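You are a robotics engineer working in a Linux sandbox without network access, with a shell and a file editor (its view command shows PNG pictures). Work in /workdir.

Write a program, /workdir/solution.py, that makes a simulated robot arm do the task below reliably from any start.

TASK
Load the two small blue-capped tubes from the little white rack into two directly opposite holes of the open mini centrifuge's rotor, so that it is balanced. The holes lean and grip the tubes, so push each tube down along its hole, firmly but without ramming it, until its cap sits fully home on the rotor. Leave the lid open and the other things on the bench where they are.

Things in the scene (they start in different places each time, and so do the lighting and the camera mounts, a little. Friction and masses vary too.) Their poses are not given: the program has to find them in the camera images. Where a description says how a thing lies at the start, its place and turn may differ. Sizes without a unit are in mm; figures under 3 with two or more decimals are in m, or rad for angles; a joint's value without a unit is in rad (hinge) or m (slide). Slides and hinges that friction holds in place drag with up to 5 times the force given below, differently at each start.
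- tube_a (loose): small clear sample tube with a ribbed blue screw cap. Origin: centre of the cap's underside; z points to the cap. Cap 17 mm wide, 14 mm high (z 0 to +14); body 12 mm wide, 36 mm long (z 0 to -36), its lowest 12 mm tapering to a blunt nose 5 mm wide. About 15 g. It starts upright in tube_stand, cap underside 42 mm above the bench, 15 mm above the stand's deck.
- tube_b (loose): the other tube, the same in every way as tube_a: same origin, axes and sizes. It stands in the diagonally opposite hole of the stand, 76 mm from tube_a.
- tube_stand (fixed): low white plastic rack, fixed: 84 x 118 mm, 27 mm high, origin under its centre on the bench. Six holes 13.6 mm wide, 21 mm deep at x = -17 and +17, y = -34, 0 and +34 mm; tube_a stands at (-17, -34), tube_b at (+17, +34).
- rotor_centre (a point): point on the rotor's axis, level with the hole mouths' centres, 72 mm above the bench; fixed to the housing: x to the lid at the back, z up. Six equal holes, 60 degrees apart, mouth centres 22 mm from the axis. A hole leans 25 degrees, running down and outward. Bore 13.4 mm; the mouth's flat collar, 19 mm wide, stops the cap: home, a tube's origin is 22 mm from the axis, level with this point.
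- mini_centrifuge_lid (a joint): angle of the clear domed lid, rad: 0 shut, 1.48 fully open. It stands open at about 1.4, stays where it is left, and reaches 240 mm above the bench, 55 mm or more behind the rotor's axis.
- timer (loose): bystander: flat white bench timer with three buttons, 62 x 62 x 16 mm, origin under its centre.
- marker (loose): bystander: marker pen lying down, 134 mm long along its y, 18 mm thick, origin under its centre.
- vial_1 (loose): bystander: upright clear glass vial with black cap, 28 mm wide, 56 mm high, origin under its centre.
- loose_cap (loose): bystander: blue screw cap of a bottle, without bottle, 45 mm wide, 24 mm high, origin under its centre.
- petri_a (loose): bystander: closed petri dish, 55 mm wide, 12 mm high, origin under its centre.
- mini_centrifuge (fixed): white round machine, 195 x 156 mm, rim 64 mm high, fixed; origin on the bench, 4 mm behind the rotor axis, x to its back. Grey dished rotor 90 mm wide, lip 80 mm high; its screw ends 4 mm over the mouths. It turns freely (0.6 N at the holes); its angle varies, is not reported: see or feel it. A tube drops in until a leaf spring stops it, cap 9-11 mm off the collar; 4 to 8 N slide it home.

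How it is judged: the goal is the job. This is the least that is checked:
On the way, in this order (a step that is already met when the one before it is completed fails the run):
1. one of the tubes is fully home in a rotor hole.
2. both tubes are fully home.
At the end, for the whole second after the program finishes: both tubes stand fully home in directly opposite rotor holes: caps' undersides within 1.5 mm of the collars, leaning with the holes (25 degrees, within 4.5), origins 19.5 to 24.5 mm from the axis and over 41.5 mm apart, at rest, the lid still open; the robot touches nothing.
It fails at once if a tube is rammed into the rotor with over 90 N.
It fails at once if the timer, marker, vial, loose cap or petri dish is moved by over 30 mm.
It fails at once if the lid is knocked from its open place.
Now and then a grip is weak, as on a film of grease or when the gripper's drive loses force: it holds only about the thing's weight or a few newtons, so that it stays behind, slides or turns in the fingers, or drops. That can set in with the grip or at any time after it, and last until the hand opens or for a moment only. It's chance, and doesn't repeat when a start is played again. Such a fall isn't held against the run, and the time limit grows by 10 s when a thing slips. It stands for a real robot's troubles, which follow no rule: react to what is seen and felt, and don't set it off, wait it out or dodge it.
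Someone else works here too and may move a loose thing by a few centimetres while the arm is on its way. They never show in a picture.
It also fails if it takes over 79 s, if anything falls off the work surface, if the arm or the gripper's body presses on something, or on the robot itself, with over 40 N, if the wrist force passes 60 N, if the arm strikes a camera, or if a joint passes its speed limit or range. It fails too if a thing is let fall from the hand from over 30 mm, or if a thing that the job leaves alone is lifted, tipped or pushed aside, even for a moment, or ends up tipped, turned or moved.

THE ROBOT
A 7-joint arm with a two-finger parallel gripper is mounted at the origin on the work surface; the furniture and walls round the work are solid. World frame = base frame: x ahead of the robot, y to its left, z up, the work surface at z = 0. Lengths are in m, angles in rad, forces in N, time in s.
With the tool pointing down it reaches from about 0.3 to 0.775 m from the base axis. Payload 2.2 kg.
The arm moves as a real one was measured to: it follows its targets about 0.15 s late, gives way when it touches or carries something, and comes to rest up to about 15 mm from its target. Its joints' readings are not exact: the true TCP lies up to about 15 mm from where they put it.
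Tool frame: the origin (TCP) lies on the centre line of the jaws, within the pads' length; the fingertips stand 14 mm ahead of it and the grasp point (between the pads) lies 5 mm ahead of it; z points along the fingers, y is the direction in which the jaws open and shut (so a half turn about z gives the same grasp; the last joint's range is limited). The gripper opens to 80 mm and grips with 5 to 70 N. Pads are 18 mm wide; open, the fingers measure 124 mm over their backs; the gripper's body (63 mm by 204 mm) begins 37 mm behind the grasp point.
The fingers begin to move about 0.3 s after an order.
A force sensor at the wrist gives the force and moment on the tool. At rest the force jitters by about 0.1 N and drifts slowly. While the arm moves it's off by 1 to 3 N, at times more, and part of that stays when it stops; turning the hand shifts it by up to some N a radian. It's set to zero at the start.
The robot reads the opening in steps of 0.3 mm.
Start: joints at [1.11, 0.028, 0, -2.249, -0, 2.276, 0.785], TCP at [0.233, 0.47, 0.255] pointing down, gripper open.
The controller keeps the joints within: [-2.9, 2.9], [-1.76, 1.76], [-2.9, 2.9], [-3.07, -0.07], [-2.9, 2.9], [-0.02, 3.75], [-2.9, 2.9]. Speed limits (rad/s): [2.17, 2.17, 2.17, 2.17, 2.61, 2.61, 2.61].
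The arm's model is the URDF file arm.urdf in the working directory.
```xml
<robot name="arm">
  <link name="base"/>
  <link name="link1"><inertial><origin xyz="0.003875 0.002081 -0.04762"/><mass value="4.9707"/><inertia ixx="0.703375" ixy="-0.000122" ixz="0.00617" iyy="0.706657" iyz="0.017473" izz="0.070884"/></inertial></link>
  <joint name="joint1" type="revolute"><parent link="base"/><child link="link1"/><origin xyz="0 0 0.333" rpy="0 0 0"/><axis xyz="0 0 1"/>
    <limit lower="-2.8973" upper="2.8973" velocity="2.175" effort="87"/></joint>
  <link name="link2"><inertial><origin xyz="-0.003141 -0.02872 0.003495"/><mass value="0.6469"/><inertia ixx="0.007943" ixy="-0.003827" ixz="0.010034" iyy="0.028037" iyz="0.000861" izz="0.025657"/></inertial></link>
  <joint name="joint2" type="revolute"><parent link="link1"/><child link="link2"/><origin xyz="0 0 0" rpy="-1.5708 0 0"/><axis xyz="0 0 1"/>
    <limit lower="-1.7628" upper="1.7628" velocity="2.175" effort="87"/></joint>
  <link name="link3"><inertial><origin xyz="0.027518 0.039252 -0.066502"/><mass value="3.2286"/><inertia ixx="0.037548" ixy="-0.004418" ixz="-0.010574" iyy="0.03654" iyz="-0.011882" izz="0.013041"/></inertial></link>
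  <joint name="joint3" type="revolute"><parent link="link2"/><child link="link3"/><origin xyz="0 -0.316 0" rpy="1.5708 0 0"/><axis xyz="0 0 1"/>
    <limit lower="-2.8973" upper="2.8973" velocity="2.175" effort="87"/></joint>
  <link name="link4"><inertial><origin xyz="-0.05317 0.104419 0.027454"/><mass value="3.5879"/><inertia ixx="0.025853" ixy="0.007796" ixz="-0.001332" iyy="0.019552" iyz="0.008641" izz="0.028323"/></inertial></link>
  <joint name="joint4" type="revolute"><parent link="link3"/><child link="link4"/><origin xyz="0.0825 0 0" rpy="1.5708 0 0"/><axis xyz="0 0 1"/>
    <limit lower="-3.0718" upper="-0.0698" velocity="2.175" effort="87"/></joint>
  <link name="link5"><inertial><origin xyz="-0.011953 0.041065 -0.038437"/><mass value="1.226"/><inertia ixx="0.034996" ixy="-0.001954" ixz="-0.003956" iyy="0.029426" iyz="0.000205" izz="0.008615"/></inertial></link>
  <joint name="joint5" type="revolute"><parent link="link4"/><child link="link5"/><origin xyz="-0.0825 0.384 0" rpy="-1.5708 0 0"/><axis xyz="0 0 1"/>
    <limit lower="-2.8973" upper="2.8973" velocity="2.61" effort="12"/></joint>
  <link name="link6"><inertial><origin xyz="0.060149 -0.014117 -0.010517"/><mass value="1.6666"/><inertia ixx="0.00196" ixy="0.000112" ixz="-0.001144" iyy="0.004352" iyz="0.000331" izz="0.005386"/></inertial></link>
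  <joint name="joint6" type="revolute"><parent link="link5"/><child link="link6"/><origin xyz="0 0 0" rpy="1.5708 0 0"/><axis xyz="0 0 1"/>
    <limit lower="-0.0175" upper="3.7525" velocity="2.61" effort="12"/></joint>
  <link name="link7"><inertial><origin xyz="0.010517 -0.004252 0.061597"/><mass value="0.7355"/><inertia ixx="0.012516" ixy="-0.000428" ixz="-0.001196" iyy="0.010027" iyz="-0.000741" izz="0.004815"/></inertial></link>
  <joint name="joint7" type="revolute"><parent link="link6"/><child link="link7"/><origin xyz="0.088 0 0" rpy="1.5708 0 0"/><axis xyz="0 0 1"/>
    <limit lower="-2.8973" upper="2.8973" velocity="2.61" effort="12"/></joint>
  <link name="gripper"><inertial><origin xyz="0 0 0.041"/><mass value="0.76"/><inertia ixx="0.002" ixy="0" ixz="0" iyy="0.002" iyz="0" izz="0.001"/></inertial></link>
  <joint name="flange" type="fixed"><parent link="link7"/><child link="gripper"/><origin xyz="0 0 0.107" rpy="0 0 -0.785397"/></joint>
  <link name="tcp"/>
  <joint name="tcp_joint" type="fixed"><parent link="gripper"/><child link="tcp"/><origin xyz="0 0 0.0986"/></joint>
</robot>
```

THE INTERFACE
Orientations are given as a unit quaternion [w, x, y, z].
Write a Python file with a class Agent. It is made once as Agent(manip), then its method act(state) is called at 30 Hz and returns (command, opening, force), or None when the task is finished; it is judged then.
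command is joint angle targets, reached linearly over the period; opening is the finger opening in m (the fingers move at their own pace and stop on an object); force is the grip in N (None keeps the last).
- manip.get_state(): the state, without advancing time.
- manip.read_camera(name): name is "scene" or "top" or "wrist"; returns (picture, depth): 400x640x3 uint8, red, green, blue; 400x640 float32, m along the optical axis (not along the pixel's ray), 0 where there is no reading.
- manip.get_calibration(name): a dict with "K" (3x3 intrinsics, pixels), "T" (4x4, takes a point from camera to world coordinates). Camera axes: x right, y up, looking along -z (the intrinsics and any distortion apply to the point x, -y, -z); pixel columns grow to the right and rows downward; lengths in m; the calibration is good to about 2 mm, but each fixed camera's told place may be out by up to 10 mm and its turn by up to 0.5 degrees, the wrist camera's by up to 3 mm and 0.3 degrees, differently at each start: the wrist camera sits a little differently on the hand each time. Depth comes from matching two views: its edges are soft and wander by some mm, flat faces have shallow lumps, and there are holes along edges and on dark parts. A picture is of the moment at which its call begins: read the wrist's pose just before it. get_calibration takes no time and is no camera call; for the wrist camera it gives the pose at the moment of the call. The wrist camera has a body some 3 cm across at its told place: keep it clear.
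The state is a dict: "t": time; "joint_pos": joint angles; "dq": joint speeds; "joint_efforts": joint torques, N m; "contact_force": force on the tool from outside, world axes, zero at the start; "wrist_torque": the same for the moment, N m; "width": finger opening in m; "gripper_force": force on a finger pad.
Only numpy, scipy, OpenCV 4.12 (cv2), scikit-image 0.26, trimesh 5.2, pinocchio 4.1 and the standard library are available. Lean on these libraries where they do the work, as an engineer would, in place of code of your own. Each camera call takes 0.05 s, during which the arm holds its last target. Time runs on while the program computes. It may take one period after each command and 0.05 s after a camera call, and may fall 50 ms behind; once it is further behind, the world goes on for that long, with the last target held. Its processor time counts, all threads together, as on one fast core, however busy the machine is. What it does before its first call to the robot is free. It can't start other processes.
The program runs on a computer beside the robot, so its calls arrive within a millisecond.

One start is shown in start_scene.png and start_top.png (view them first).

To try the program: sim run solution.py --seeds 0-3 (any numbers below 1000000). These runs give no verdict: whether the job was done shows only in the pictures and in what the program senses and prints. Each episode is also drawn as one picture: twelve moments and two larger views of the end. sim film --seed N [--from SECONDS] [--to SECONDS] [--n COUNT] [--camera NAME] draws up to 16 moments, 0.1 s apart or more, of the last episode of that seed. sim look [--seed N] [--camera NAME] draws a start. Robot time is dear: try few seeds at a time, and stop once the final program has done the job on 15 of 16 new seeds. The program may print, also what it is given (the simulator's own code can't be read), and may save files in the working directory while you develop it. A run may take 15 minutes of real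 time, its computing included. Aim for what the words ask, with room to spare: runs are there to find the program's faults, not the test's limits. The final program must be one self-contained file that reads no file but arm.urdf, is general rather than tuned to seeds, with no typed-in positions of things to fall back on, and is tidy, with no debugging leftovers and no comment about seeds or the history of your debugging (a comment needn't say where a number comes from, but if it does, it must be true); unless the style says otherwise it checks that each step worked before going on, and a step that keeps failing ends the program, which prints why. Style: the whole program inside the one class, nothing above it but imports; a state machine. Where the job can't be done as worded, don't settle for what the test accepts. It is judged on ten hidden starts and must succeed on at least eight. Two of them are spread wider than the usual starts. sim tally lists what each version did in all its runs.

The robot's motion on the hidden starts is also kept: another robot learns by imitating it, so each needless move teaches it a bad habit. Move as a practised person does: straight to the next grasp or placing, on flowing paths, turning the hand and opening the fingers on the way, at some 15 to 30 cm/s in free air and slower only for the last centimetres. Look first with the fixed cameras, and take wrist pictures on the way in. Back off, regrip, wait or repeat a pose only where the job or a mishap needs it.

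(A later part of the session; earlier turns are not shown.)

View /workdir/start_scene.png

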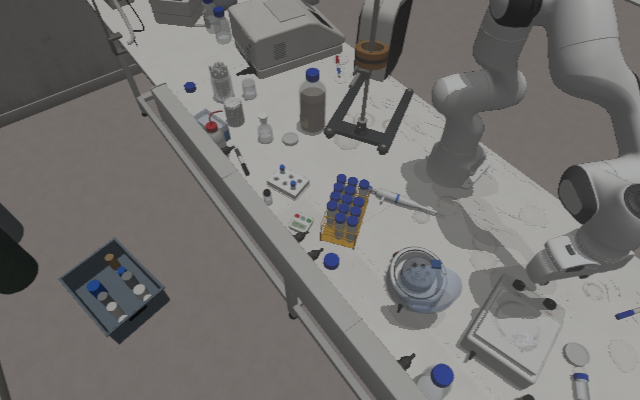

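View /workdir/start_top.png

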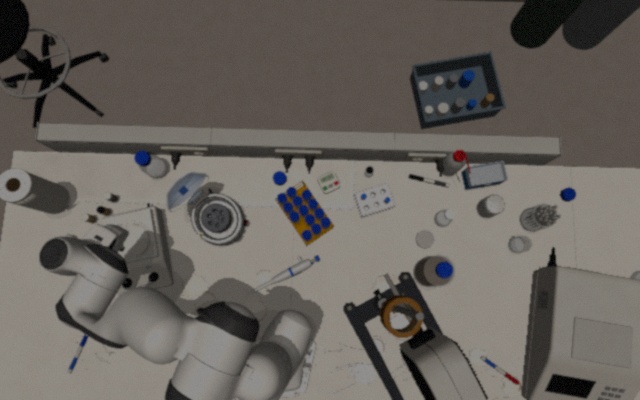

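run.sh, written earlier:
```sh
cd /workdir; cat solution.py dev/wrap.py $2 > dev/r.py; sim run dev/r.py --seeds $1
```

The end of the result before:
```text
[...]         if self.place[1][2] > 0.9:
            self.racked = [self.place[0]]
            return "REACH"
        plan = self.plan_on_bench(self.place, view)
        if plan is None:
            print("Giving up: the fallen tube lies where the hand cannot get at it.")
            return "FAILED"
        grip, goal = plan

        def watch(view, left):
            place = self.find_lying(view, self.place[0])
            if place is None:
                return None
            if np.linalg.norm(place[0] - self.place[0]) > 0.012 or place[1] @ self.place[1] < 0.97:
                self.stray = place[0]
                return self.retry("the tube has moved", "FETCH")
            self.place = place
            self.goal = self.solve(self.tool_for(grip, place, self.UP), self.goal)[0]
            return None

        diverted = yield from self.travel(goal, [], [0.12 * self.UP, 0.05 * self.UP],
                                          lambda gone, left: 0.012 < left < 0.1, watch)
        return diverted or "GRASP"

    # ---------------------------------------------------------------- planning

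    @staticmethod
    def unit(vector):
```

```bash
cd /workdir && cat > dev/e3.py <<'E'
from ed import *
method('release','''
    def release(self):
        """Let go of the seated tube."""
        yield from self.let_go()
        return "CHECK"
''')
method('let_go','''
    def let_go(self):
        """Open just enough to free a cap."""
        self.opening, self.held = max(self.opening, self.OPEN_RELEASE), None
        yield from self.hold(1.5, lambda: self.sensed["width"] > self.OPEN_RELEASE - 0.003)
''')
edit('''        yield from self.travel(self.lookout(self.stray), self.way_out())
''','''        self.opening = self.OPEN_PICK
        yield from self.travel(self.lookout(self.stray), self.way_out())
''')
E
python dev/e3.py
cat > dev/f_proud.py <<'E'
_B=Agent
class Agent(_B):
    def insert(s):
        g=s.push_home(s.held);m,ax=s.hole()
        for c in g:
            yield c
            if (s.pose(s.target).act(s.held[0])-m)@ax<.012: break
        yield from s.hold(.2,lambda:False)
        return 'RELEASE'
E
bash dev/run.sh 9 dev/f_proud.py
```

```text
seed 9: ran (29.8 s, 0.47 s of it while the program computed)
  peaks (forces smoothed over 0.04 s; joint_speed as a share of its limit): {'wrist_N': 14.23, 'joint_speed': 0.41}
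  printed:
    REACH@0.1 GRASP@5.2 CARRY@5.8 AIM@9.7 INSERT@9.7 [askew 2 gf 50] RELEASE@10.7 CHECK@11.1 [gap 10.8] Recovering: a tube stands proud of its collar.
    PRESS@11.2 [askew 0 gf 0] CHECK@14.3 [gap 0.2] REACH@14.4 Recovering: the tube is not in its place.
    SEARCH@18.1 REACH@18.1 GRASP@19.2 CARRY@19.8 AIM@23.5 INSERT@23.5 [askew 1 gf 50] RELEASE@24.5 CHECK@24.9 [gap 9.3] Recovering: a tube stands proud of its collar.
    PRESS@25.0 [askew 0 gf 0] CHECK@27.5 [gap 0.2] WITHDRAW@27.6 [gap 0.2] [gap 0.2] Both tubes are home in opposite holes.
    key 1633949 t 28.3917
seed 9 drawn, picture: /workdir/pics/film_25_9.png
1 run
```

View /workdir/pics/film_25_9.png

```bash
cd /workdir && awk '$1>14.3 && $1<19.5' data/run_1633949.txt | cut -c1-200; python dev/show.py 1633949 16 19.3; python dev/tq.py 1633949 17 20; python dev/tq.py 1633949 4.3 6; cat > dev/k7.py <<'E'
import sys;sys.path.insert(0,'.')
from c import *
from solution import Agent
import pinocchio as pin
r=pickle.load(open('data/run_%s.pkl'%sys.argv[1],'rb'));a=Agent(None);a.mount=pin.SE3(r['mount'])
for p in r['pics']:
    if p['cam']=='wrist' and p['name'] in('REACH','SEARCH'):
        a.joint_offset=p['joint_offset'];K=p['c']['K'];v=a.make_view(p['i'],p['z'],a.pose(p['st']['joint_pos'])*a.mount,K,a.pixel_rays(K))
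        print('%.2f'%p['st']['t'],[(round(float(c.size),2),c.centre.round(4)) for c in v.caps if c.centre[1]<-.2 and c.centre[2]<.08])
E
python dev/k7.py 1633949
```

View /workdir/pics/s.png

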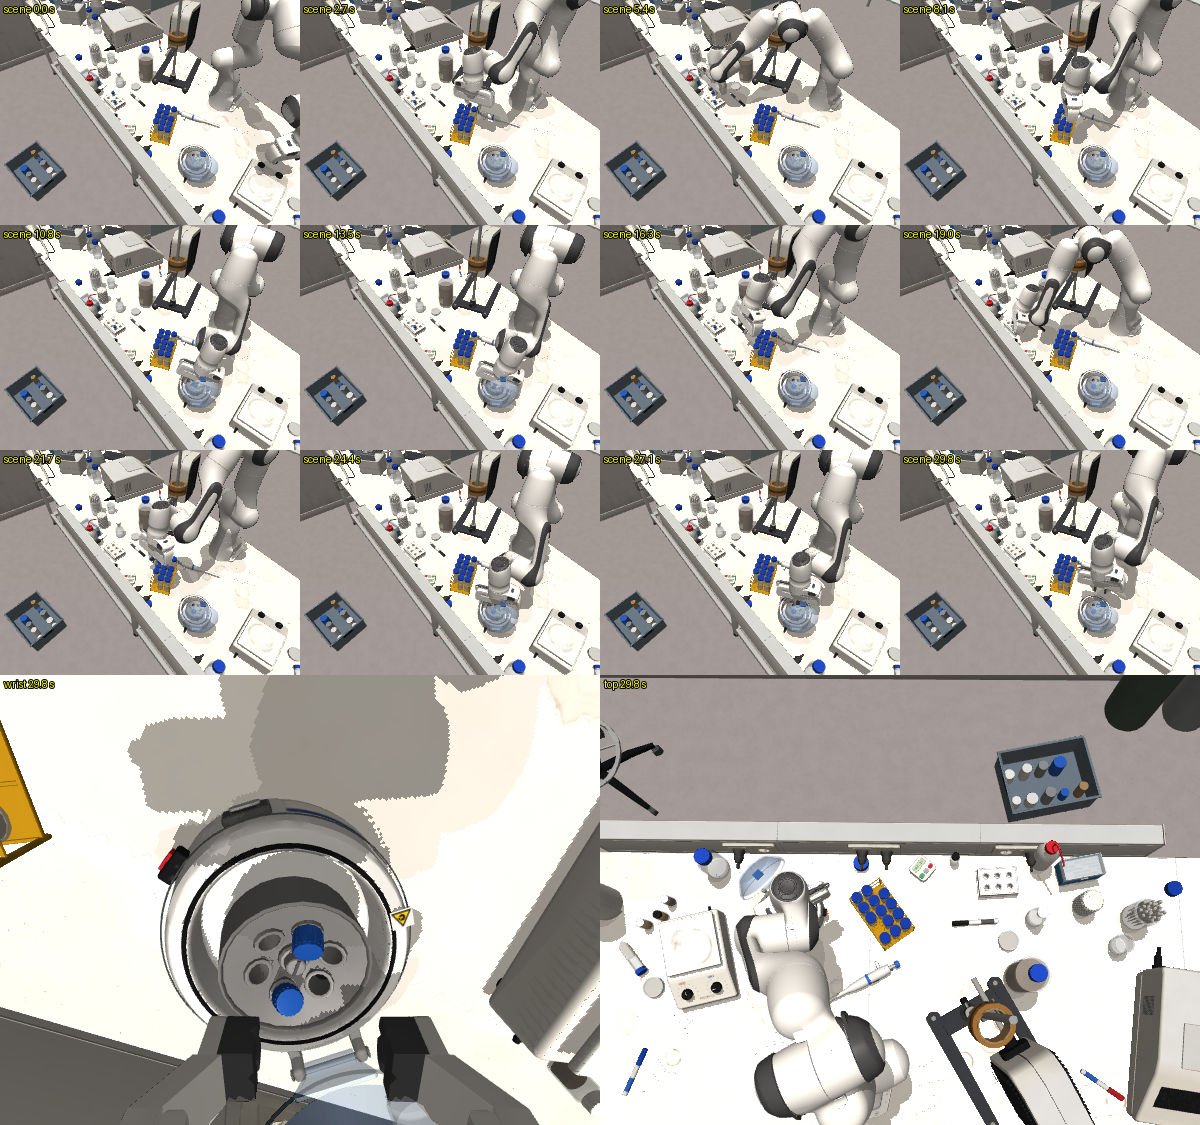

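```text
14.31 CHECK w 26.2 gf 0 [ 0.6   0.17 -0.16 -2.54 -0.38  2.89 -2.12]
14.31    find_rotor 4ms None 7 [0.4237 0.2073 0.072 ] 14.2
14.31   gap 0.00023515981695446304
14.39 REACH w 34.3 gf 0 [ 0.6   0.17 -0.16 -2.54 -0.38  2.89 -2.12]
14.39    plan_at_rack 81ms (array([-0.6773,  0.6354,  0.138 , -2.1349,  0.2577,  3.2609, -2.7604]), np.float64(0.016138388241266018))
16.93    find_racked 0ms []
17.18    find_racked 0ms []
17.43    find_racked 0ms []
17.68    find_racked 0ms []
18.12 SEARCH w 38.0 gf 0 [-0.68  0.64  0.14 -2.13  0.26  3.26 -2.76]
18.12    find_racked 0ms [array([ 0.5335, -0.3496,  0.042 ])]
18.12 REACH w 38.0 gf 0 [-0.68  0.64  0.14 -2.13  0.26  3.26 -2.76]
18.12    plan_at_rack 112ms (array([-0.6857,  0.6357,  0.1409, -2.134 ,  0.2602,  3.2595, -2.7625]), np.float64(0.018163952650659988))
18.21    find_racked 0ms [array([ 0.5332, -0.3495,  0.042 ])]
18.46    find_racked 0ms [array([ 0.5351, -0.3501,  0.042 ])]
18.71    find_racked 0ms []
19.16 GRASP w 38.0 gf 0 [-0.68  0.64  0.14 -2.13  0.26  3.25 -2.76]
17.07 [ 2.3 -0.1  3.4  0.3  0.5  1.3 -0.5] [-5.  1.  1.  5.  2. -5. -2.]
17.26 [ 0.4  1.2  1.4  0.8  0.7  1.3 -0.5] [-1.  1.  2. -4. -0.  2.  2.]
17.39 [ 0.2 -6.9 -0.2  4.7 -0.1  1.8 -0.3] [-2.  9.  5. -4. -0. 14.  2.]
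17.57 [ 0.8 -1.9 -0.1  1.7  0.   1.4 -0.4] [-5.  2.  4.  4. -0. -1.  2.]
17.76 [ 1.1 -0.5  0.   1.7  0.   1.4 -0.4] [-6. -6.  4. -2. -0. -7.  2.]
17.89 [ 0.9 -1.7 -0.2  2.3  0.   1.5 -0.4] [-5. -2.  4. -4. -0. -2.  2.]
18.02 [ 0.8 -2.  -0.3  2.   0.   1.5 -0.4] [-4.  1.  4.  0. -0.  0.  2.]
18.21 [ 0.9 -3.4 -0.4  0.9 -0.   0.6 -0.4] [-4.  2.  4.  2. -0. -0.  2.]
18.39 [ 0.7 -7.6 -0.3  1.2  0.  -0.  -0.5] [-4.  7.  4.  4. -0.  3.  2.]
18.57 [-0.5 -2.3 -0.6 -0.7  0.4 -0.6 -0.5] [-1.  6.  2.  7. -1.  8.  1.]
18.71 [-0.2  6.9 -0.6 -1.6  0.7  0.3 -0.3] [ 2. -6. -0.  1. -2. -4.  1.]
18.89 [-0.2 -3.3  0.4  2.7  0.6  1.5 -0.4] [ 1.  1. -1. -3. -3.  0.  1.]
19.02 [-0.  -1.9  0.4  2.   0.7  1.4 -0.4] [ 1.  3. -1. -0. -3.  3.  2.]
19.16 [ 0.  -2.5  0.5  1.5  0.8  0.9 -0.4] [ 0. -1. -1.  1. -3. -2.  2.]
19.29 [ 0.1 -1.3  0.5  0.3  0.8  0.9 -0.4] [ 0. -1. -1.  1. -3. -2.  2.]
19.43 [ 0.2 -1.   0.5  0.2  0.8  0.9 -0.4] [ 0. -1. -1.  1. -3. -2.  2.]
19.56 [ 0.2 -0.9  0.6  0.1  0.8  0.9 -0.4] [ 0. -1. -1.  1. -3. -2.  2.]
19.69 [ 0.2 -0.8  0.6 -0.   0.8  0.8 -0.4] [ 0. -1. -1.  1. -3. -2.  2.]
19.82 [ 0.3 -0.7  0.7 -0.1  0.8  0.8 -0.4] [ 0. -1. -1.  1. -2. -2.  2.]
19.96 [ 0.2 -2.7  0.8 -0.1  0.8  0.5 -0.4] [ 0. -0. -1.  1. -2. -1.  2.]
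4.39 [ 2.4 -4.2  1.3  2.9  0.8  1.  -0.5] [-4.  6.  1. -2. -1.  1. -3.]
4.58 [ 0.3 -1.1 -0.2  1.4  0.6  0.9  0.2] [-1.  1.  1. -0. -2. -1. -1.]
4.71 [ 0.6 -1.  -0.   1.4  0.7  0.9  0.1] [-2. -3.  1.  1. -2. -6. -1.]
4.89 [ 1.3 -1.5  0.6  1.9  0.7  0.9 -0. ] [-3. -2.  1. -2. -2. -5. -1.]
5.03 [ 0.9 -1.   0.3  1.6  0.7  0.9  0. ] [-2.  0.  1. -0. -2. -2. -0.]
5.16 [ 0.4 -2.5 -0.1  1.6  0.8  0.9 -0. ] [-1.  2.  1.  1. -2. -1.  0.]
5.29 [ 0.2 -2.1 -0.   0.5  0.8  0.4 -0. ] [-1.  1.  1.  1. -2. -1.  0.]
5.42 [ 0.2 -2.  -0.1  0.5  0.8  0.5 -0. ] [-1.  1.  1.  1. -2. -1.  0.]
5.56 [ 0.2 -2.  -0.1  0.5  0.8  0.5 -0. ] [-1.  1.  1.  1. -2. -1.  0.]
5.69 [ 0.1 -2.1 -0.1  0.5  0.8  0.5  0. ] [-1.  1.  1.  1. -2. -1.  0.]
5.83 [ 0.1 -2.1 -0.2  0.5  0.8  0.6  0. ] [-1.  1.  1.  1. -2. -1.  0.]
5.96 [-0.1 -3.8 -0.4  0.6  0.8  0.3  0. ] [-1.  2.  1.  2. -2. -1.  0.]
1.61 []
3.99 [(0.79, array([ 0.5297, -0.3491,  0.0491])), (0.88, array([ 0.5003, -0.4202,  0.0496]))]
4.24 [(0.87, array([ 0.528 , -0.3492,  0.0489])), (1.17, array([ 0.5352, -0.566 ,  0.0372])), (0.89, array([ 0.4987, -0.4206,  0.0494]))]
4.49 [(0.9, array([ 0.5283, -0.3478,  0.0495])), (0.9, array([ 0.4987, -0.42  ,  0.0496]))]
4.74 [(0.91, array([ 0.5282, -0.3466,  0.0495])), (0.92, array([ 0.4986, -0.4195,  0.0494]))]
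16.93 [(0.69, array([ 0.5323, -0.3504,  0.0496]))]
17.18 [(0.71, array([ 0.5314, -0.3489,  0.0501]))]
17.43 [(0.62, array([ 0.5325, -0.3495,  0.0518]))]
17.68 [(0.61, array([ 0.5327, -0.3493,  0.0519]))]
18.12 [(0.91, array([ 0.5301, -0.3479,  0.0507]))]
18.21 [(0.92, array([ 0.5298, -0.3478,  0.0506]))]
18.46 [(0.82, array([ 0.5318, -0.3487,  0.0506]))]
18.71 [(0.62, array([ 0.5329, -0.3493,  0.0513]))]
```

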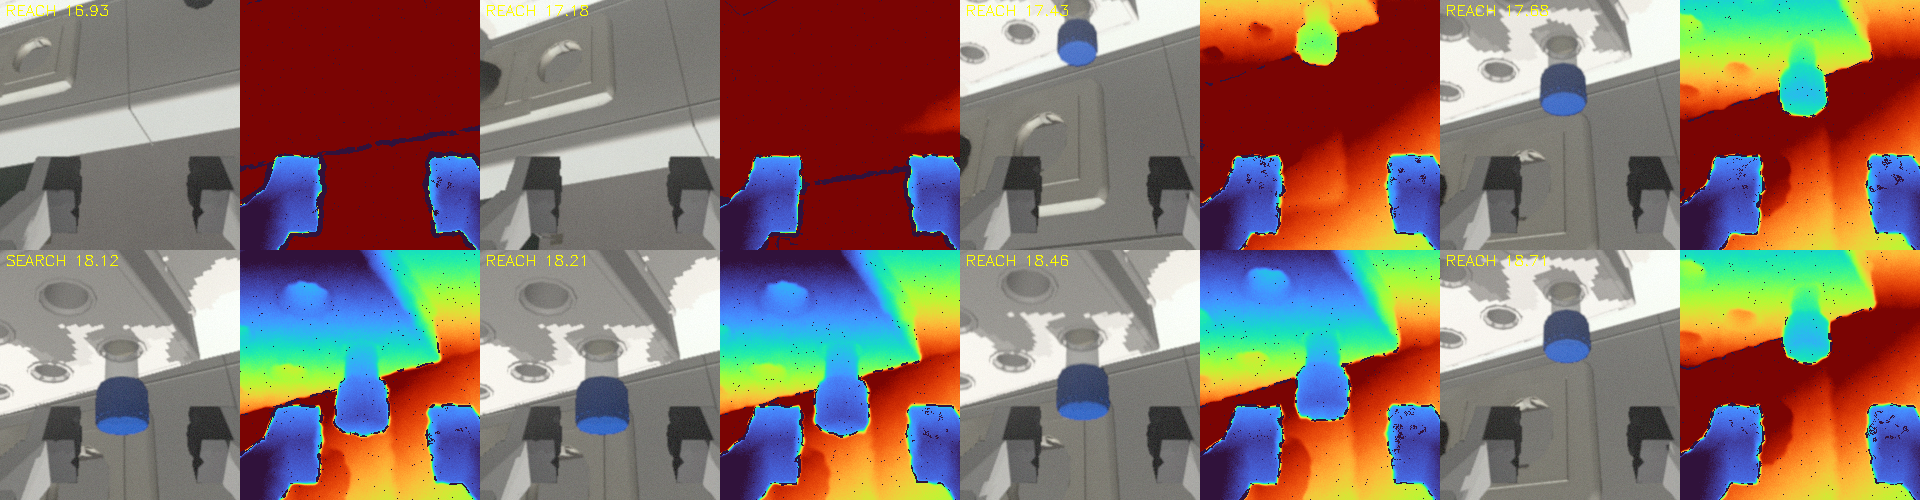

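```bash
cd /workdir && cat > dev/k8.py <<'E'
import sys;sys.path.insert(0,'.')
from c import *
from solution import Agent
import pinocchio as pin
L=[]
for f in sorted(glob.glob('data/run_*.pkl')):
  r=pickle.load(open(f,'rb'));a=Agent(None);a.mount=pin.SE3(r['mount']);C=[];B=[];W=[]
  for p in r['pics']:
    if p['cam']!='wrist':continue
    a.joint_offset=p['joint_offset'];K=p['c']['K'];v=a.make_view(p['i'],p['z'],a.pose(p['st']['joint_pos'])*a.mount,K,a.pixel_rays(K))
    h=cv2.cvtColor(p['i'],cv2.COLOR_RGB2HSV);W.append(np.median(p['i'][::8,::8].reshape(-1,3)/(p['i'][::8,::8].reshape(-1,3).mean(1,keepdims=True)+1e-3),0))
    for c in v.caps:
        if c.size<.6 or np.linalg.norm(c.centre-v.camera.translation)>.2:continue
        m=np.zeros((400,640),'u1');cv2.fillConvexPoly(m,cv2.convexHull(a.project(c.points,v.camera,K)[0].round().astype('i4')),1)
        C.append(h[m>0]);ring=(cv2.dilate(m,np.ones((35,35)))>0)&~(cv2.dilate(m,np.ones((21,21)))>0);x=h[ring];B.append(np.where((x[:,0]>=98)&(x[:,0]<=122)&(x[:,2]>=30),x[:,1],0))
  C=np.vstack(C);B=np.concatenate(B);print(f[9:16],'white',np.median(W,0).round(2),'cap S',np.percentile(C[:,1],[.5,2,10,50]),'V',np.percentile(C[:,2],[.5,5,50]),'H',np.percentile(C[:,0],[.5,99.5]),'bg',np.percentile(B,[90,98,99,99.7]))
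  p=[p for p in r['pics'] if p['name'] in('CHECK','CARRY')]
  if p:
    p=p[-1];h=cv2.cvtColor(p['i'],cv2.COLOR_RGB2HSV);i=p['i'][...,::-1].copy();i[cv2.inRange(h,(98,70,30),(122,104,255))>0]=(0,0,255);L.append(i[100:,120:520])
cv2.imwrite('pics/s.png',grid(L,4))
E
python dev/k8.py
```

View /workdir/pics/s.png

```text
1620445 white [1.04 1.01 0.95] cap S [157. 165. 182. 211.] V [45. 52. 76.] H [104. 114.] bg [  0. 198. 217. 236.]
1632612 white [1.01 1.01 0.97] cap S [158. 170. 180. 202.] V [42. 55. 85.] H [105. 114.] bg [10.    25.    30.    48.299]
1633949 white [1.   1.01 0.99] cap S [109. 119. 136. 161.] V [ 58.  64. 108.] H [107. 116.] bg [ 47.1 121.  155.  179. ]
1692725 white [0.99 1.01 1.  ] cap S [124.285 170.    187.    214.   ] V [38. 50. 80.] H [105. 119.] bg [ 26.   79.  166.4 255. ]
1743535 white [1.02 1.01 0.97] cap S [ 83.45 163.   181.   207.  ] V [43. 51. 83.] H [105. 117.] bg [ 0. 59. 69. 83.]
1761762 white [1.04 1.01 0.94] cap S [115. 162. 184. 207.] V [41. 49. 87.] H [104. 120.] bg [  0.     60.    185.    224.197]
1845751 white [1.05 1.01 0.94] cap S [109. 123. 155. 194.] V [46. 66. 91.] H [101. 115.] bg [  0.  86. 118. 156.]
1848894 white [1.01 1.01 0.99] cap S [152. 166. 183. 213.] V [42. 49. 69.] H [105. 117.] bg [ 16.  47. 200. 255.]
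1875854 white [0.99 1.   1.  ] cap S [120. 129. 148. 179.] V [50. 65. 87.] H [106. 115.] bg [ 28.     58.     74.    183.636]
1891384 white [1.02 1.01 0.97] cap S [ 49. 158. 177. 201.] V [55. 63. 77.] H [104. 115.] bg [ 12.  61.  70. 195.]
1897459 white [1.01 1.01 0.98] cap S [ 52.265 146.    181.    211.   ] V [47. 56. 74.] H [101. 114.] bg [20. 46. 64. 80.]
```

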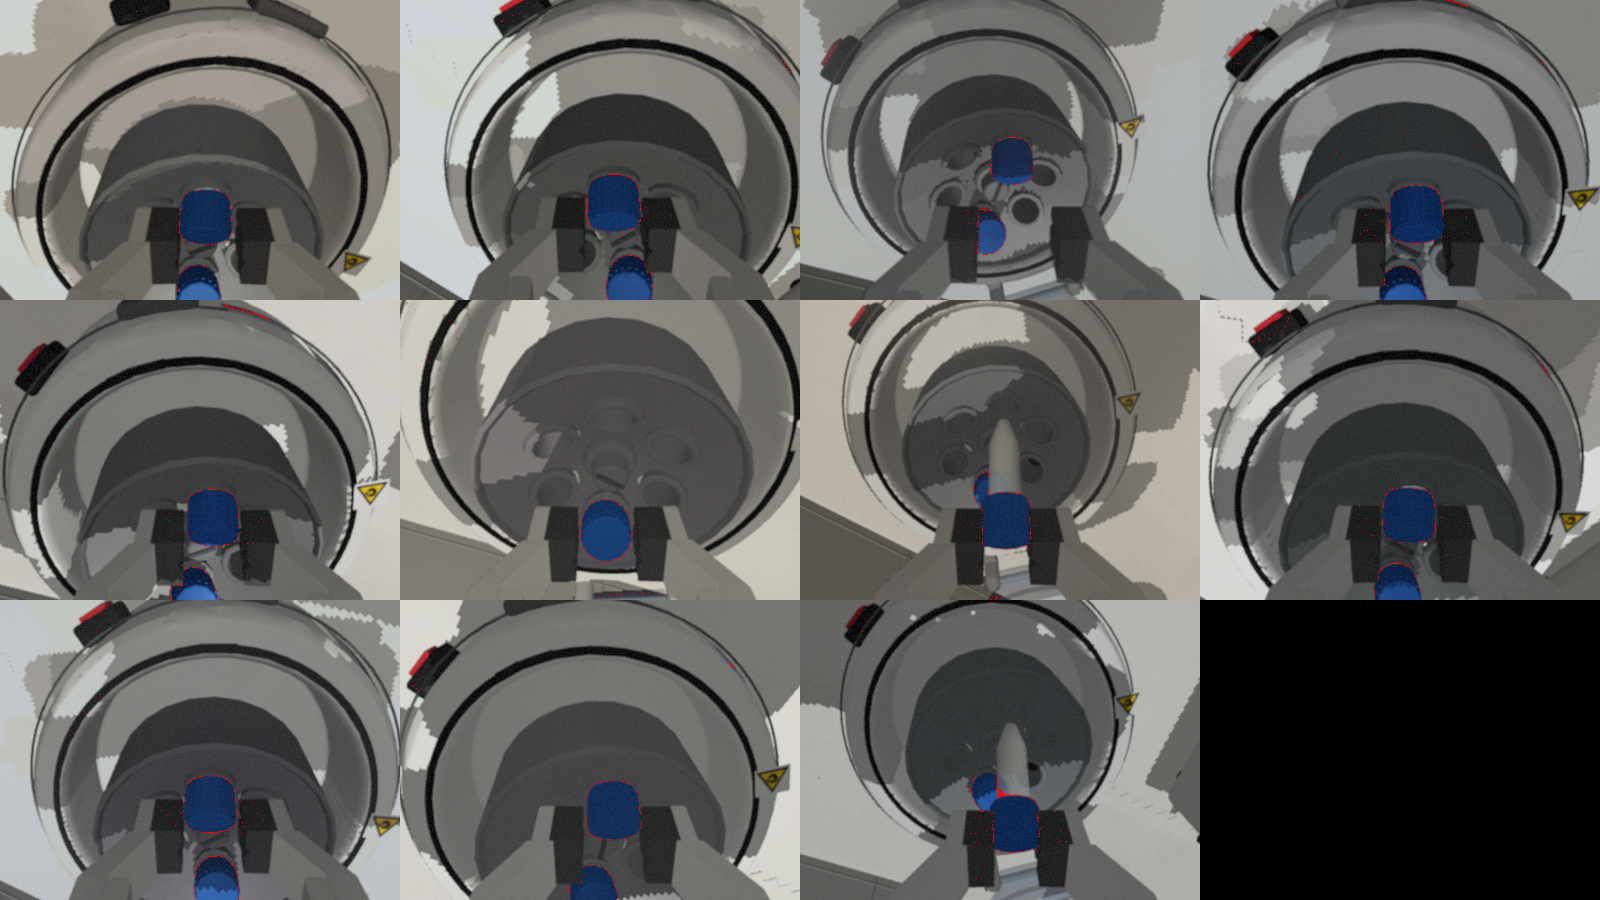

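```bash
cd /workdir && cat > dev/k9.py <<'E'
import sys;sys.path.insert(0,'.')
from c import *
import pinocchio as pin
from off import M
src=open('solution.py').read()
R={f[9:16]:pickle.load(open(f,'rb')) for f in sorted(glob.glob('data/run_*.pkl'))}
for th in(105,75,60):
 g={};exec(src.replace('(98, 105, 30)','(98, %d, 36)'%th if th<100 else '(98, 105, 30)'),g);Agent=g['Agent'];print(th)
 for k,r in R.items():
  d={'state':r['pics'][0]['st']}
  for p in r['pics'][::-1]: d[p['cam']]=(p['i'],p['z'],p['c'])
  a=Agent(M(d));v=a.look_from('top');pr=a.find_pair(v);ts=[round(float(c.size),2) for c in v.caps if min(np.linalg.norm(a.racked_origin(v,c)-o) for o in pr)<.001]
  a.mount=pin.SE3(r['mount']);S=[];G=[]
  for p in r['pics']:
    if p['cam']!='wrist':continue
    a.joint_offset=p['joint_offset'];K=p['c']['K'];v=a.make_view(p['i'],p['z'],a.pose(p['st']['joint_pos'])*a.mount,K,a.pixel_rays(K))
    if p['name']=='REACH':S+=[(c.size,c.centre[2]*1e3) for c in v.caps if min(np.linalg.norm((c.centre-o)[:2]) for o in pr)<.025]
    if p['name'] in('CHECK','WITHDRAW') and p['hole_angle'] is not None:
        a.rotor=p['rotor'];x=a.seat_gap(v,a.hole(p['hole_angle']+np.pi*p['loaded']));G.append(x and round(float(x*1e3),1))
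  S=np.array(S or [(0,0)]);print(k,ts,np.sort(S[:,0])[[0,min(1,len(S)-1),len(S)//2,-1]].round(2),S[:,1].min().round(1),S[:,1].max().round(1),G)
E
python dev/k9.py
```

```text
105
Traceback (most recent call last):
  File "/workdir/dev/k9.py", line 12, in <module>
    a=Agent(M(d));v=a.look_from('top');pr=a.find_pair(v);ts=[round(float(c.size),2) for c in v.caps if min(np.linalg.norm(a.racked_origin(v,c)-o) for o in pr)<.001]
                                          ~~~~~~~~~~~^^^
  File "<string>", line 917, in find_pair
  File "<string>", line 917, in <lambda>
TypeError: unsupported operand type(s) for -: 'float' and 'NoneType'
```

```bash
cd /workdir && sed -i "s/v=a.look_from('top');pr=/v=a.look_from('top');a.find_centrifuge(v);pr=/" dev/k9.py; python dev/k9.py
```

```text
105
1620445 [0.77, 0.68] [0.97 1.04 1.11 1.27] 48.3 49.6 [0.3, 0.4, -0.1]
1632612 [0.83, 0.78] [0.63 1.03 1.13 1.18] 48.7 51.3 [0.4, 0.8, 0.1]
1633949 [0.79, 0.78] [0.61 0.62 0.87 0.92] 48.9 51.9 [10.8, 0.3, 9.3, 0.2, 0.2]
1692725 [0.77, 0.77] [1.05 1.1  1.14 1.19] 47.7 49.2 [0.0, 0.4, 0.4]
1743535 [0.71, 0.8] [0.38 1.   1.13 1.25] 48.7 49.9 [0.5, 0.7, 0.1]
1761762 [0.63, 0.44] [0.5  0.9  1.08 1.13] 43.9 49.2 [0.4]
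1845751 [0.76, 0.8] [0.67 0.67 0.87 1.18] 48.0 52.3 [2.2]
1848894 [0.86, 0.86] [0.47 1.07 1.14 1.2 ] 47.4 49.5 [0.3, 0.6, 0.2]
1875854 [0.86, 0.7] [0.52 1.   1.08 1.15] 47.9 49.6 [0.3, 0.6, 0.2]
1891384 [0.69, 0.72] [0.35 1.05 1.13 1.27] 45.6 49.7 [0.4, 0.2, 0.1]
1897459 [0.75, 0.69] [1.1  1.15 1.15 1.31] 44.7 52.0 [1.8]
75
1620445 [0.96, 1.04] [1.02 1.07 1.17 1.31] 48.2 49.6 [0.2, 0.5, -0.1]
1632612 [1.1, 1.1] [0.62 1.03 1.14 1.24] 48.6 51.5 [0.4, 0.9, 0.1]
1633949 [0.89, 1.01] [0.85 0.86 1.01 1.16] 48.7 50.2 [10.9, 0.4, 9.3, 0.2, 0.1]
1692725 [1.0, 0.9] [1.08 1.09 1.17 1.25] 47.7 49.2 [0.2, 0.4, 0.3]
1743535 [0.98, 0.93] [0.91 1.11 1.18 1.23] 48.6 50.2 [0.4, 0.7, 0.2]
1761762 [0.77, 0.8] [0.52 0.93 1.12 1.15] 43.8 49.1 [0.2]
1845751 [0.98, 0.94] [0.94 0.96 1.13 1.23] 47.9 50.4 [2.2]
1848894 [0.99, 0.99] [0.51 1.08 1.17 1.26] 47.3 49.3 [0.2, 0.5, 0.3]
1875854 [0.99, 1.13] [0.6  1.06 1.17 1.34] 46.8 49.4 [0.2, 0.6, 0.0]
1891384 [0.87, 0.95] [0.39 1.11 1.17 1.31] 45.2 49.6 [0.3, 0.2, 0.1]
1897459 [0.84, 0.95] [1.13 1.18 1.22 1.36] 44.6 51.9 [1.8]
60
1620445 [1.14, 1.13] [1.05 1.1  1.19 1.34] 48.4 49.2 [0.2, 0.4, -0.1]
1632612 [1.29, 1.19] [0.64 1.05 1.15 1.28] 48.4 51.5 [0.4, 0.8, -0.0]
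1633949 [1.12, 1.19] [0.93 1.03 1.11 1.18] 48.6 49.8 [10.8, 0.3, 9.3, 0.1, 0.1]
1692725 [1.05, 1.12] [1.1  1.11 1.2  1.29] 47.6 49.1 [0.1, 0.3, 0.3]
1743535 [0.98, 0.93] [0.92 1.12 1.19 1.26] 48.5 50.2 [0.4, 0.7, 0.2]
1761762 [0.86, 0.89] [0.53 0.94 1.14 1.17] 43.8 49.1 [0.2]
1845751 [0.98, 1.02] [1.   1.01 1.16 1.35] 47.9 50.2 [2.0]
1848894 [1.16, 1.21] [0.53 1.11 1.19 1.28] 47.3 49.3 [0.2, 0.6, 0.2]
1875854 [1.21, 1.22] [0.63 1.1  1.19 1.41] 46.5 49.4 [0.3, 0.6, 0.1]
1891384 [1.01, 1.0] [0.39 1.13 1.2  1.35] 45.2 49.6 [0.4, 0.2, 0.2]
1897459 [1.02, 0.95] [1.17 1.2  1.24 1.39] 44.5 51.7 [1.9]
```

```bash
cd /workdir && cat > dev/e3.py <<'E'
from ed import *
edit('''(98, 105, 30), (122, 255, 255))
''','''(98, 65, 0), (124, 255, 255))
        blue &= cv2.inRange(cv2.subtract(picture[..., 2], picture[..., 0]), 18, 255)
''',
'if cap.size > 0.75 and','if cap.size > 0.8 and',
'''wanted, watch)
        if diverted:
            return diverted
        self.slot''','''wanted, watch)
        if not (diverted or seen):
            diverted = watch(self.look(), 0) or (yield from self.travel(self.goal))
        if diverted:
            return diverted
        self.slot''')
E
python dev/e3.py; sed -i 's/for th in(105,75,60)/for th in(105,)/' dev/k9.py; python dev/k9.py
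cat > dev/f_lay.py <<'E'
_B=Agent
class Agent(_B):
    _n=0;_which=(2,)
    def carry(s):
        s._n+=1
        if s._n not in s._which: return (yield from super().carry())
        r=np.random.default_rng();P=s._top;P=P[P[:,2]>.011];rad=.075
        while 1:
            p=np.r_[r.uniform(.3,.5),r.uniform(-.27,.1),.036];rad*=.999
            if np.sum(np.hypot(*(P-p)[:,:2].T)<rad)<4:
                ax=np.cos(.3)*s.UP+np.sin(.3)*s.heading(r.uniform(0,6.3));q=s.align(s.plan_at_rack(p,s.loaded)[0],s.held,(p,ax))
                if s.hand_room(s.pose(q),s.obstacles)>.02:break
        yield from s.travel(q,s.way_up(),s.way_up()[::-1]);s.opening=.038;yield from s.let_go();yield from s.hold(.6,lambda:False);yield from s.travel(s.shift(s.target,np.r_[p[:2],.215]),s.way_up())
        print('(laid down at',p,')');return 'SEARCH'
    def note_bystanders(s,v): s._top=v.points[(v.depth>0)&(abs(v.points[...,0]-.4)<.25)&(abs(v.points[...,1])<.45)];super().note_bystanders(v)
E
bash dev/run.sh 11-12 dev/f_lay.py
```

```text
105
1620445 [1.09, 1.08] [1.04 1.07 1.17 1.33] 48.2 49.5 [0.2, 0.5, 0.1]
1632612 [1.24, 1.19] [0.66 1.07 1.2  1.25] 48.6 51.4 [0.4, 0.8, 0.0]
1633949 [1.08, 1.15] [0.93 0.98 1.04 1.18] 48.6 49.9 [10.8, 0.2, 9.3, 0.2, 0.2]
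1692725 [1.05, 1.08] [1.09 1.12 1.2  1.27] 47.6 49.1 [0.1, 0.4, 0.4]
1743535 [0.98, 0.93] [0.4  0.55 1.16 1.32] 45.8 49.5 [0.5, 0.7, 0.1]
1761762 [0.77, 0.89] [0.52 0.94 1.12 1.16] 43.8 49.2 [0.3]
1845751 [0.98, 0.98] [0.97 0.97 1.16 1.24] 47.9 50.2 [2.1]
1848894 [1.12, 1.08] [0.52 1.1  1.17 1.26] 47.2 49.4 [0.3, 0.6, 0.1]
1875854 [1.16, 1.17] [0.55 1.04 1.16 1.32] 47.7 49.5 [0.4, 0.6, 0.2]
1891384 [0.96, 1.0] [0.39 1.11 1.18 1.33] 45.3 49.6 [0.4, 0.2, 0.1]
1897459 [0.97, 0.95] [1.13 1.19 1.22 1.36] 44.6 51.8 [1.8]
seed 11: stopped at 16.79 s: the arm or the gripper's body pressed on something with over 40 N (16.79 s, 0.17 s of it while the program computed)
  peaks (forces smoothed over 0.04 s; joint_speed as a share of its limit): {'wrist_N': 22.03, 'joint_speed': 0.58}
  printed:
    REACH@0.1 GRASP@4.2 CARRY@4.8 AIM@8.0 INSERT@8.0 [askew 0 gf 50] [gap -0.2] RELEASE@9.4 CHECK@9.9 [gap 0.4] REACH@10.0 GRASP@13.4 CARRY@14.1 
seed 12: ran (21.09 s, 0.31 s of it while the program computed)
  peaks (forces smoothed over 0.04 s; joint_speed as a share of its limit): {'wrist_N': 16.09, 'joint_speed': 0.83}
  printed:
    REACH@0.1 GRASP@4.3 CARRY@4.9 AIM@8.5 INSERT@8.5 [askew 0 gf 50] [gap -0.6] RELEASE@9.9 CHECK@10.4 [gap -0.1] REACH@10.4 GRASP@14.4 CARRY@15.0 (laid down at [ 0.4555 -0.2066  0.036 ] )
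    SEARCH@18.7 FETCH@18.7 Giving up: the fallen tube lies where the hand cannot get at it.
    key 1657434 t 19.6917
seed 11 drawn, picture: /workdir/pics/film_27_11.png
seed 12 drawn, picture: /workdir/pics/film_27_12.png
2 run
```

View /workdir/pics/film_27_11.png

View /workdir/pics/film_27_12.png

```bash
cd /workdir && tail -12 data/run_1657434.txt | cut -c1-220
```

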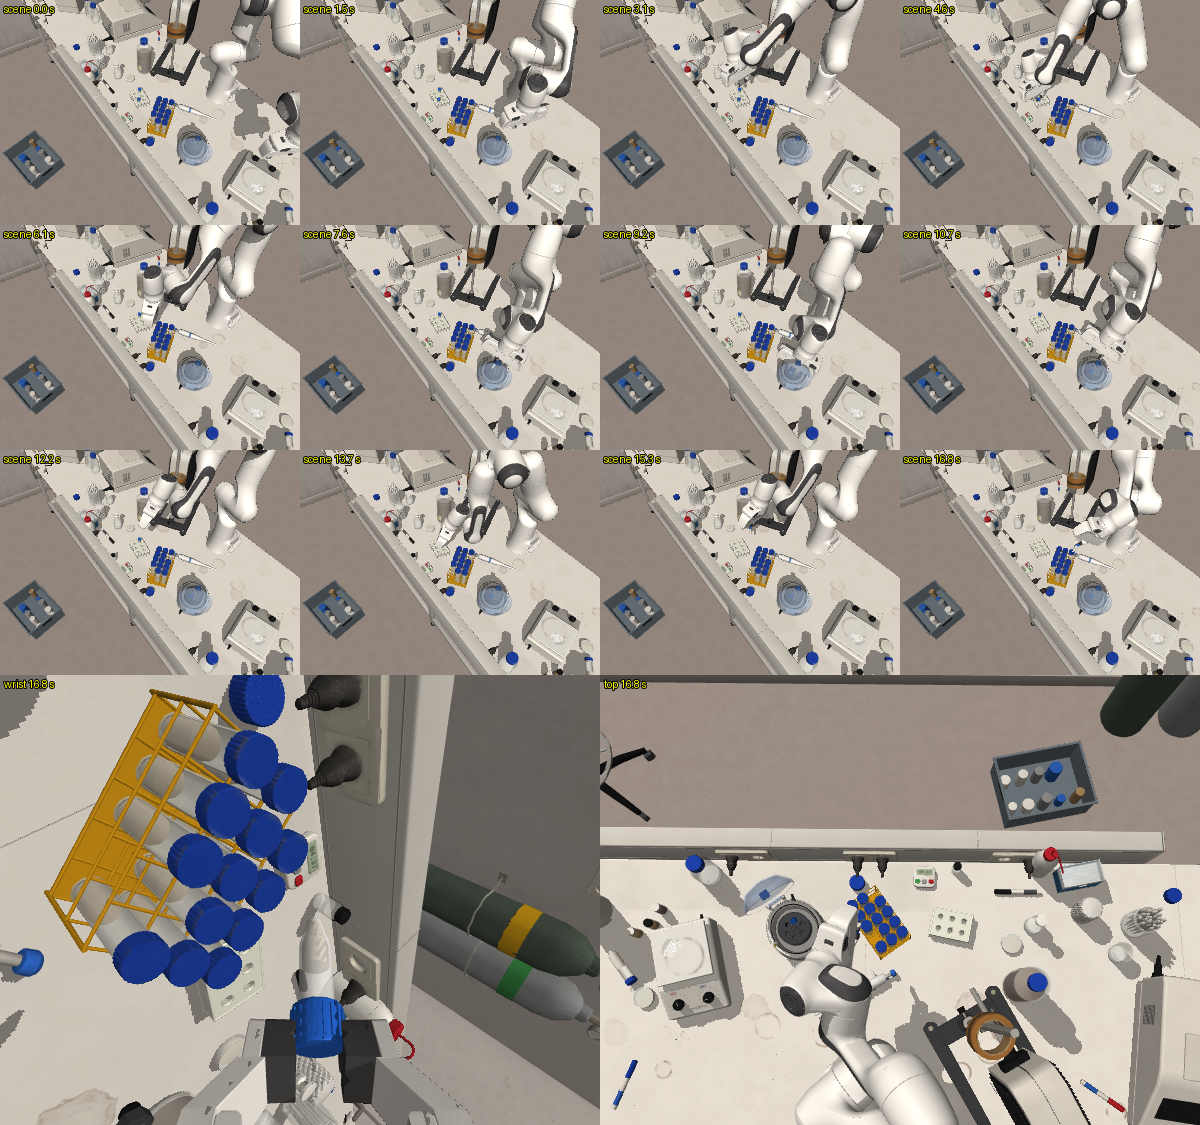

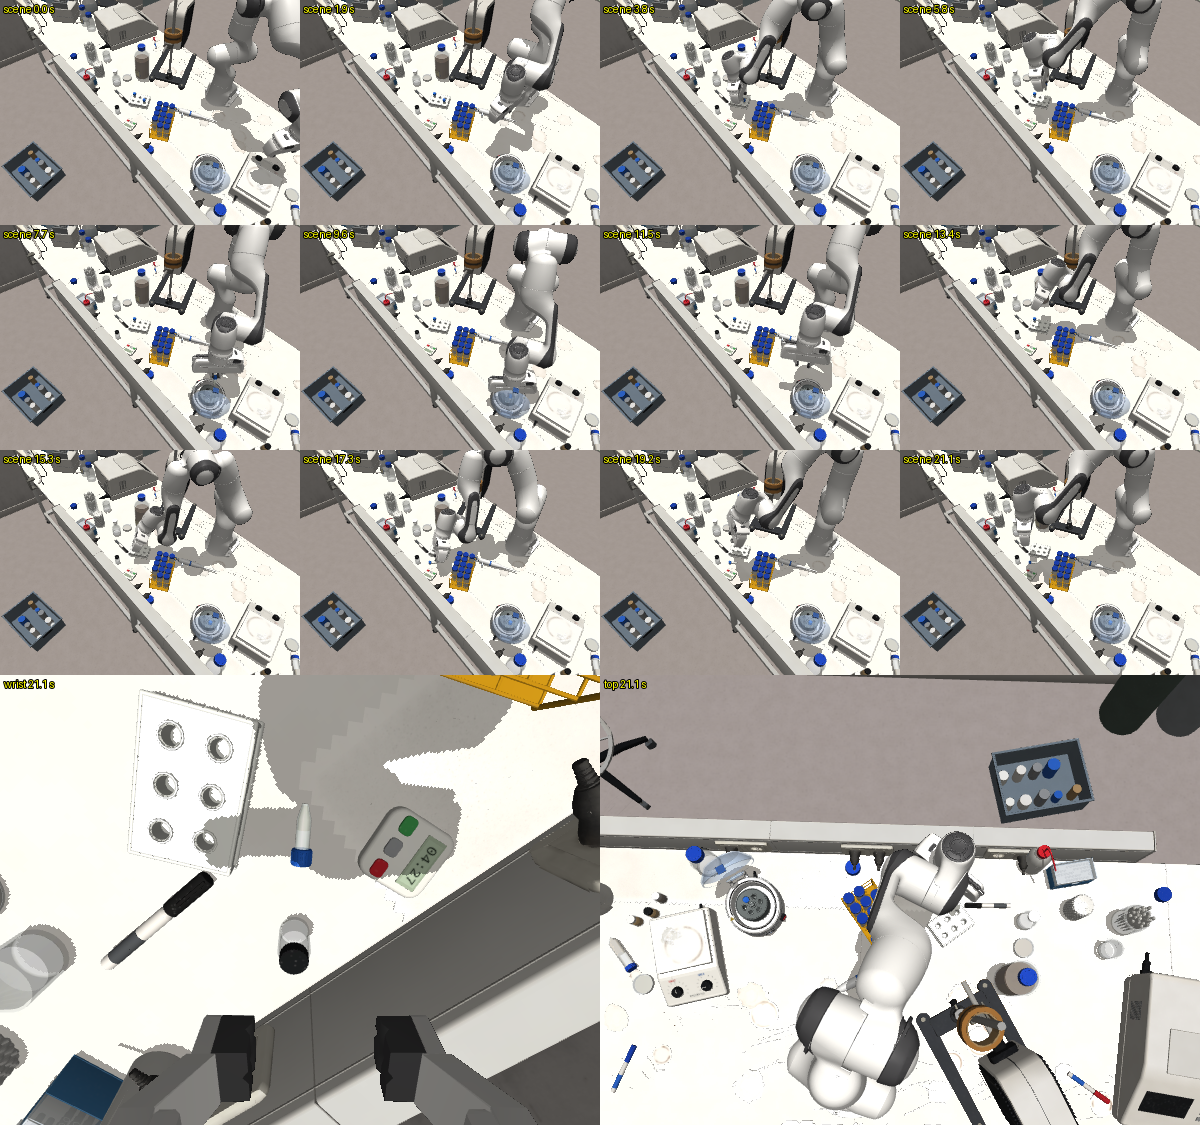

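```text
13.43    find_racked 0ms [array([ 0.3992, -0.3051,  0.042 ])]
13.68    find_racked 0ms [array([ 0.3993, -0.3059,  0.042 ])]
13.93    find_racked 0ms [array([ 0.3986, -0.3057,  0.042 ])]
14.38 GRASP w 38.0 gf 0 [-0.37  0.46 -0.26 -2.58 -0.04  3.51 -2.1 ]
15.04 CARRY w 14.4 gf 50 [-0.37  0.46 -0.26 -2.58 -0.04  3.51 -2.1 ]
15.04    plan_at_rack 140ms (array([-0.3852,  0.5219, -0.0118, -2.055 , -0.0183,  2.1269,  0.7832]), np.float64(0.025054482784631675))
15.04    plan_at_rack 60ms (array([-0.3991,  0.4668, -0.0274, -2.5855, -0.0155,  3.5447, -2.3316]), np.float64(0.011343318249023258))
18.74 SEARCH w 38.0 gf 0 [-1.03 -0.06  0.55 -2.63 -0.46  3.04 -2.13]
18.74    find_racked 0ms []
18.74 FETCH w 38.0 gf 0 [-1.03 -0.06  0.55 -2.63 -0.46  3.04 -2.13]
19.69    find_lying 32ms (array([ 0.4802, -0.2338,  0.0078]), array([ 0.7669, -0.6357,  0.0879]))
19.69    plan_on_bench 92ms None
```

```bash
cd /workdir && cat > dev/k10.py <<'E'
import sys;sys.path.insert(0,'.')
from c import *
from off import M
from solution import Agent
import pinocchio as pin
rng=np.random.default_rng(0);R=[]
for f in sorted(glob.glob('data/run_*.pkl')):
    r=pickle.load(open(f,'rb'));d={'state':r['pics'][0]['st']}
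    for p in r['pics'][::-1]: d[p['cam']]=(p['i'],p['z'],p['c'])
    Q=np.array([l['st']['joint_pos'] for l in r['log']]);print(f[9:16],Q[Q[:,3].argmin()].round(2))
    a=Agent(M(d));a.act(d['state']);a.act(d['state']);P=a.look_from('top').points.reshape(-1,3);P=P[(P[:,2]>.012)&(P[:,2]<.26)&(abs(P[:,0]-.42)<.25)&(abs(P[:,1]+.1)<.45)]
    for n in range(60):
        p=a.racked[1]+rng.uniform(0,.9)*(a.rotor-a.racked[1])+rng.normal(0,.06,3);p[2]=.008
        if p[0]>.57 or np.sum(np.hypot(*(P-p)[:,:2].T)<.012)>3:continue
        ax=a.unit(a.heading(rng.uniform(0,6.3))+.09*a.UP);N=P[np.hypot(*(P-p)[:,:2].T)<.3][::3];row=[]
        for sl in np.radians([42,54,66,76,85]):
            axis=a.slanted_grip(sl)[1];grip=a.GRASP_POINT+.0055*np.array([axis[2],0,-axis[0]])-.007*axis,axis
            tool=a.tool_for(grip,(p,ax),a.UP);ok=a.hand_room(tool,N)>.002
            if ok:
                S=[a.solve(tool,a.easy_posture(p,l),.08) for l in np.linspace(-2.6,2.6,7)];ok=any(m<1e-4 and q[3]>-2.93 and a.arm_room(q,N).min()>0 for q,m in S)
            row.append(ok)
        R.append(row)
R=np.array(R);print(len(R),R.mean(0),np.maximum.accumulate(R,1).mean(0))
E
OPENBLAS_NUM_THREADS=1 python dev/k10.py; sed -i 's/abs(Q\[:,2\]).max(),lid/Q[:,3].min(),lid/; s/(R\[:,7\]>26)/(R[:,11]<-2.93)/' dev/kin.py;  OPENBLAS_NUM_THREADS=1 python dev/kin.py 200; sim film --seed 11 --from 16.7 --to 16.8 --n 1 --camera scene
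```

```text
1620445 [ 0.37 -0.41 -0.11 -2.81 -0.11  2.43 -0.04]
1632612 [ 0.15 -0.45  0.11 -2.83  0.11  2.34 -0.17]
1633949 [ 0.23 -0.4  -0.05 -2.81  0.22  2.43  0.31]
1657434 [-0.09 -0.33 -0.1  -2.88  0.04  2.91 -2.34]
1692725 [ 0.09 -0.37 -0.47 -2.88  0.03  2.87 -1.88]
1743535 [ 0.19 -0.52  0.08 -2.88  0.06  2.25 -0.61]
1761762 [-1.3  -0.32  0.85 -2.86  0.97  2.67 -2.28]
1845751 [ 0.27 -0.4  -0.04 -2.83  0.04  2.52  0.44]
1848894 [ 0.24 -0.64 -0.16 -3.   -0.12  2.44 -0.72]
1875854 [ 0.15 -0.51  0.11 -2.87  0.11  2.3  -0.32]
1891384 [ 0.67 -0.34 -0.4  -2.83 -0.42  2.72 -2.25]
1897459 [ 0.24 -0.39  0.03 -2.8   0.14  2.41 -0.03]
374 [0.0722 0.1845 0.2754 0.3289 0.3396] [0.0722 0.1925 0.3075 0.3984 0.4465]
seed rx ry lid psi tx ty T vmax amax q7 q3 lid hand t arm tip skew skew q7
[  0.     0.37   0.14  20.47 -37.54   0.31  -0.4   21.02   0.85   3.42   2.11  -3.05   0.06  10.69   0.73  24.33  26.38 -22.17 -22.17  -2.8    0.     1.38]
[199.     0.46   0.29  58.08  29.16   0.5   -0.22  25.55   1.46  12.49   2.87  -2.76  14.17  30.34  20.38  96.77  40.03  26.52  18.93   2.8    4.36  21.7 ]
[[  1.     0.42   0.28  26.05 -29.14   0.38  -0.34  23.62   1.4    4.22   2.35  -3.05  12.84  22.57   0.88  37.39  29.33 -14.05 -18.91  -1.65   0.    11.58]
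 [  2.     0.4    0.19  48.8   16.72   0.45  -0.29  22.15   1.46   8.99   2.87  -2.85   0.06  29.04   0.88  36.48  27.44   1.72  -4.92   2.8    2.74  18.3 ]
 [  7.     0.43   0.28  50.81  22.7    0.38  -0.25  22.32   1.4    4.7    2.83  -3.    13.82  21.08  13.53  56.61  30.37  13.18  12.64  -2.8    1.01  18.47]
 [ 27.     0.43   0.19  25.15  -5.74   0.35  -0.36  24.38   1.41   9.15   2.32  -2.99  10.15  22.11   0.83  45.42  29.62  -0.74  -0.74  -2.26   0.    20.53]
 [ 28.     0.44   0.26  47.44  14.49   0.35  -0.34  23.4    1.4    3.77   2.82  -2.93  11.18  23.21   0.83  28.07  28.02   4.49   4.49  -2.8    0.    19.55]
 [ 42.     0.43   0.21  50.04  -8.21   0.36  -0.25  21.75   1.4    3.87   2.8   -2.94  10.53  20.21   0.83  69.84  27.96   1.79  -3.21  -2.76   0.    17.9 ]
 [ 72.     0.44   0.16  32.48 -25.63   0.35  -0.35  22.6    1.4    4.7    2.7   -2.94  12.93  14.27  20.33  24.33  30.22 -10.59 -15.5   -2.04   0.    11.2 ]
 [ 91.     0.4    0.28  52.52 -34.97   0.35  -0.25  22.42   1.4    3.87   2.75  -2.94  11.14  20.48   0.88  43.3   40.03 -19.71 -19.71  -2.03   0.    18.53]
 [107.     0.43   0.21  40.11   3.97   0.33  -0.28  22.27   1.4    3.68   2.8   -2.93  10.36  20.07   0.83  34.62  35.82  -1.03   3.97  -2.8    0.    18.42]
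 [110.     0.44   0.22  45.95 -15.82   0.38  -0.27  21.98   1.4    4.06   2.65  -2.94  11.51  22.    15.33  57.51  28.65  -5.82  -5.82  -2.48   0.    18.13]
 [118.     0.44   0.26  33.77 -20.85   0.35  -0.28  22.63   1.4    3.79   2.41  -2.94  12.5   20.67   0.83  32.62  27.68  -5.84 -10.8   -1.98   0.    11.1 ]
 [119.     0.45   0.25  52.51  16.11   0.31  -0.31  25.55   1.41   9.98   2.87  -2.99  11.58  12.47   4.98  34.97  32.86   6.6    6.1   -2.8    0.95  21.7 ]
 [123.     0.43   0.15  29.04 -17.98   0.35  -0.26  21.28   1.4    3.9    2.33  -2.9    9.56  10.69  19.18  40.72  29.89  -7.96  -2.98  -2.16   0.    17.43]
 [131.     0.43   0.23  41.27 -32.33   0.32  -0.22  21.9    1.41   6.61   2.63  -2.94  10.74  19.59   0.83  53.83  39.79 -17.16 -17.16  -1.98   0.    18.05]
 [149.     0.38   0.18  29.09  15.21   0.31  -0.28  22.35   1.41   7.98   2.85  -2.93  11.38  20.9    0.88  38.06  39.53   5.74   5.21  -2.8    1.31  18.5 ]
 [157.     0.4    0.27  35.84 -24.1    0.39  -0.24  22.22   1.27   4.32   2.47  -3.03  12.79  23.13   0.78  52.5   28.62  -9.08 -14.01  -1.85   0.    11.08]
 [164.     0.39   0.2   36.26 -26.6    0.37  -0.25  21.68   1.4    3.94   2.72  -2.94  13.09  22.14   0.78  40.85  30.8  -11.55 -16.45  -1.91   0.    10.72]
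 [173.     0.38   0.22  31.38  -1.88   0.39  -0.29  22.38   1.4    3.85   2.44  -2.94  10.14  22.38   0.88  38.71  32.83  -1.88  -1.88  -2.35   0.    18.53]
 [175.     0.42   0.22  23.32 -20.72   0.33  -0.36  24.55   1.41   9.26   2.7   -3.    12.55  21.99   0.83  29.69  38.32  -5.72 -10.68  -1.77   0.    12.78]
 [193.     0.42   0.18  47.99  19.88   0.32  -0.31  22.62   1.46   8.97   2.87  -2.97   0.35  21.86   0.83  55.48  36.09   4.87  -1.46   2.8    2.34  18.77]
 [195.     0.38   0.15  51.12 -33.07   0.47  -0.3   21.95   1.11   4.55   2.86  -2.89   3.46  25.55   0.78  38.81  32.24 -17.88 -13.    -2.19   0.    18.1 ]]
picture: /workdir/pics/part_3_11.png
```

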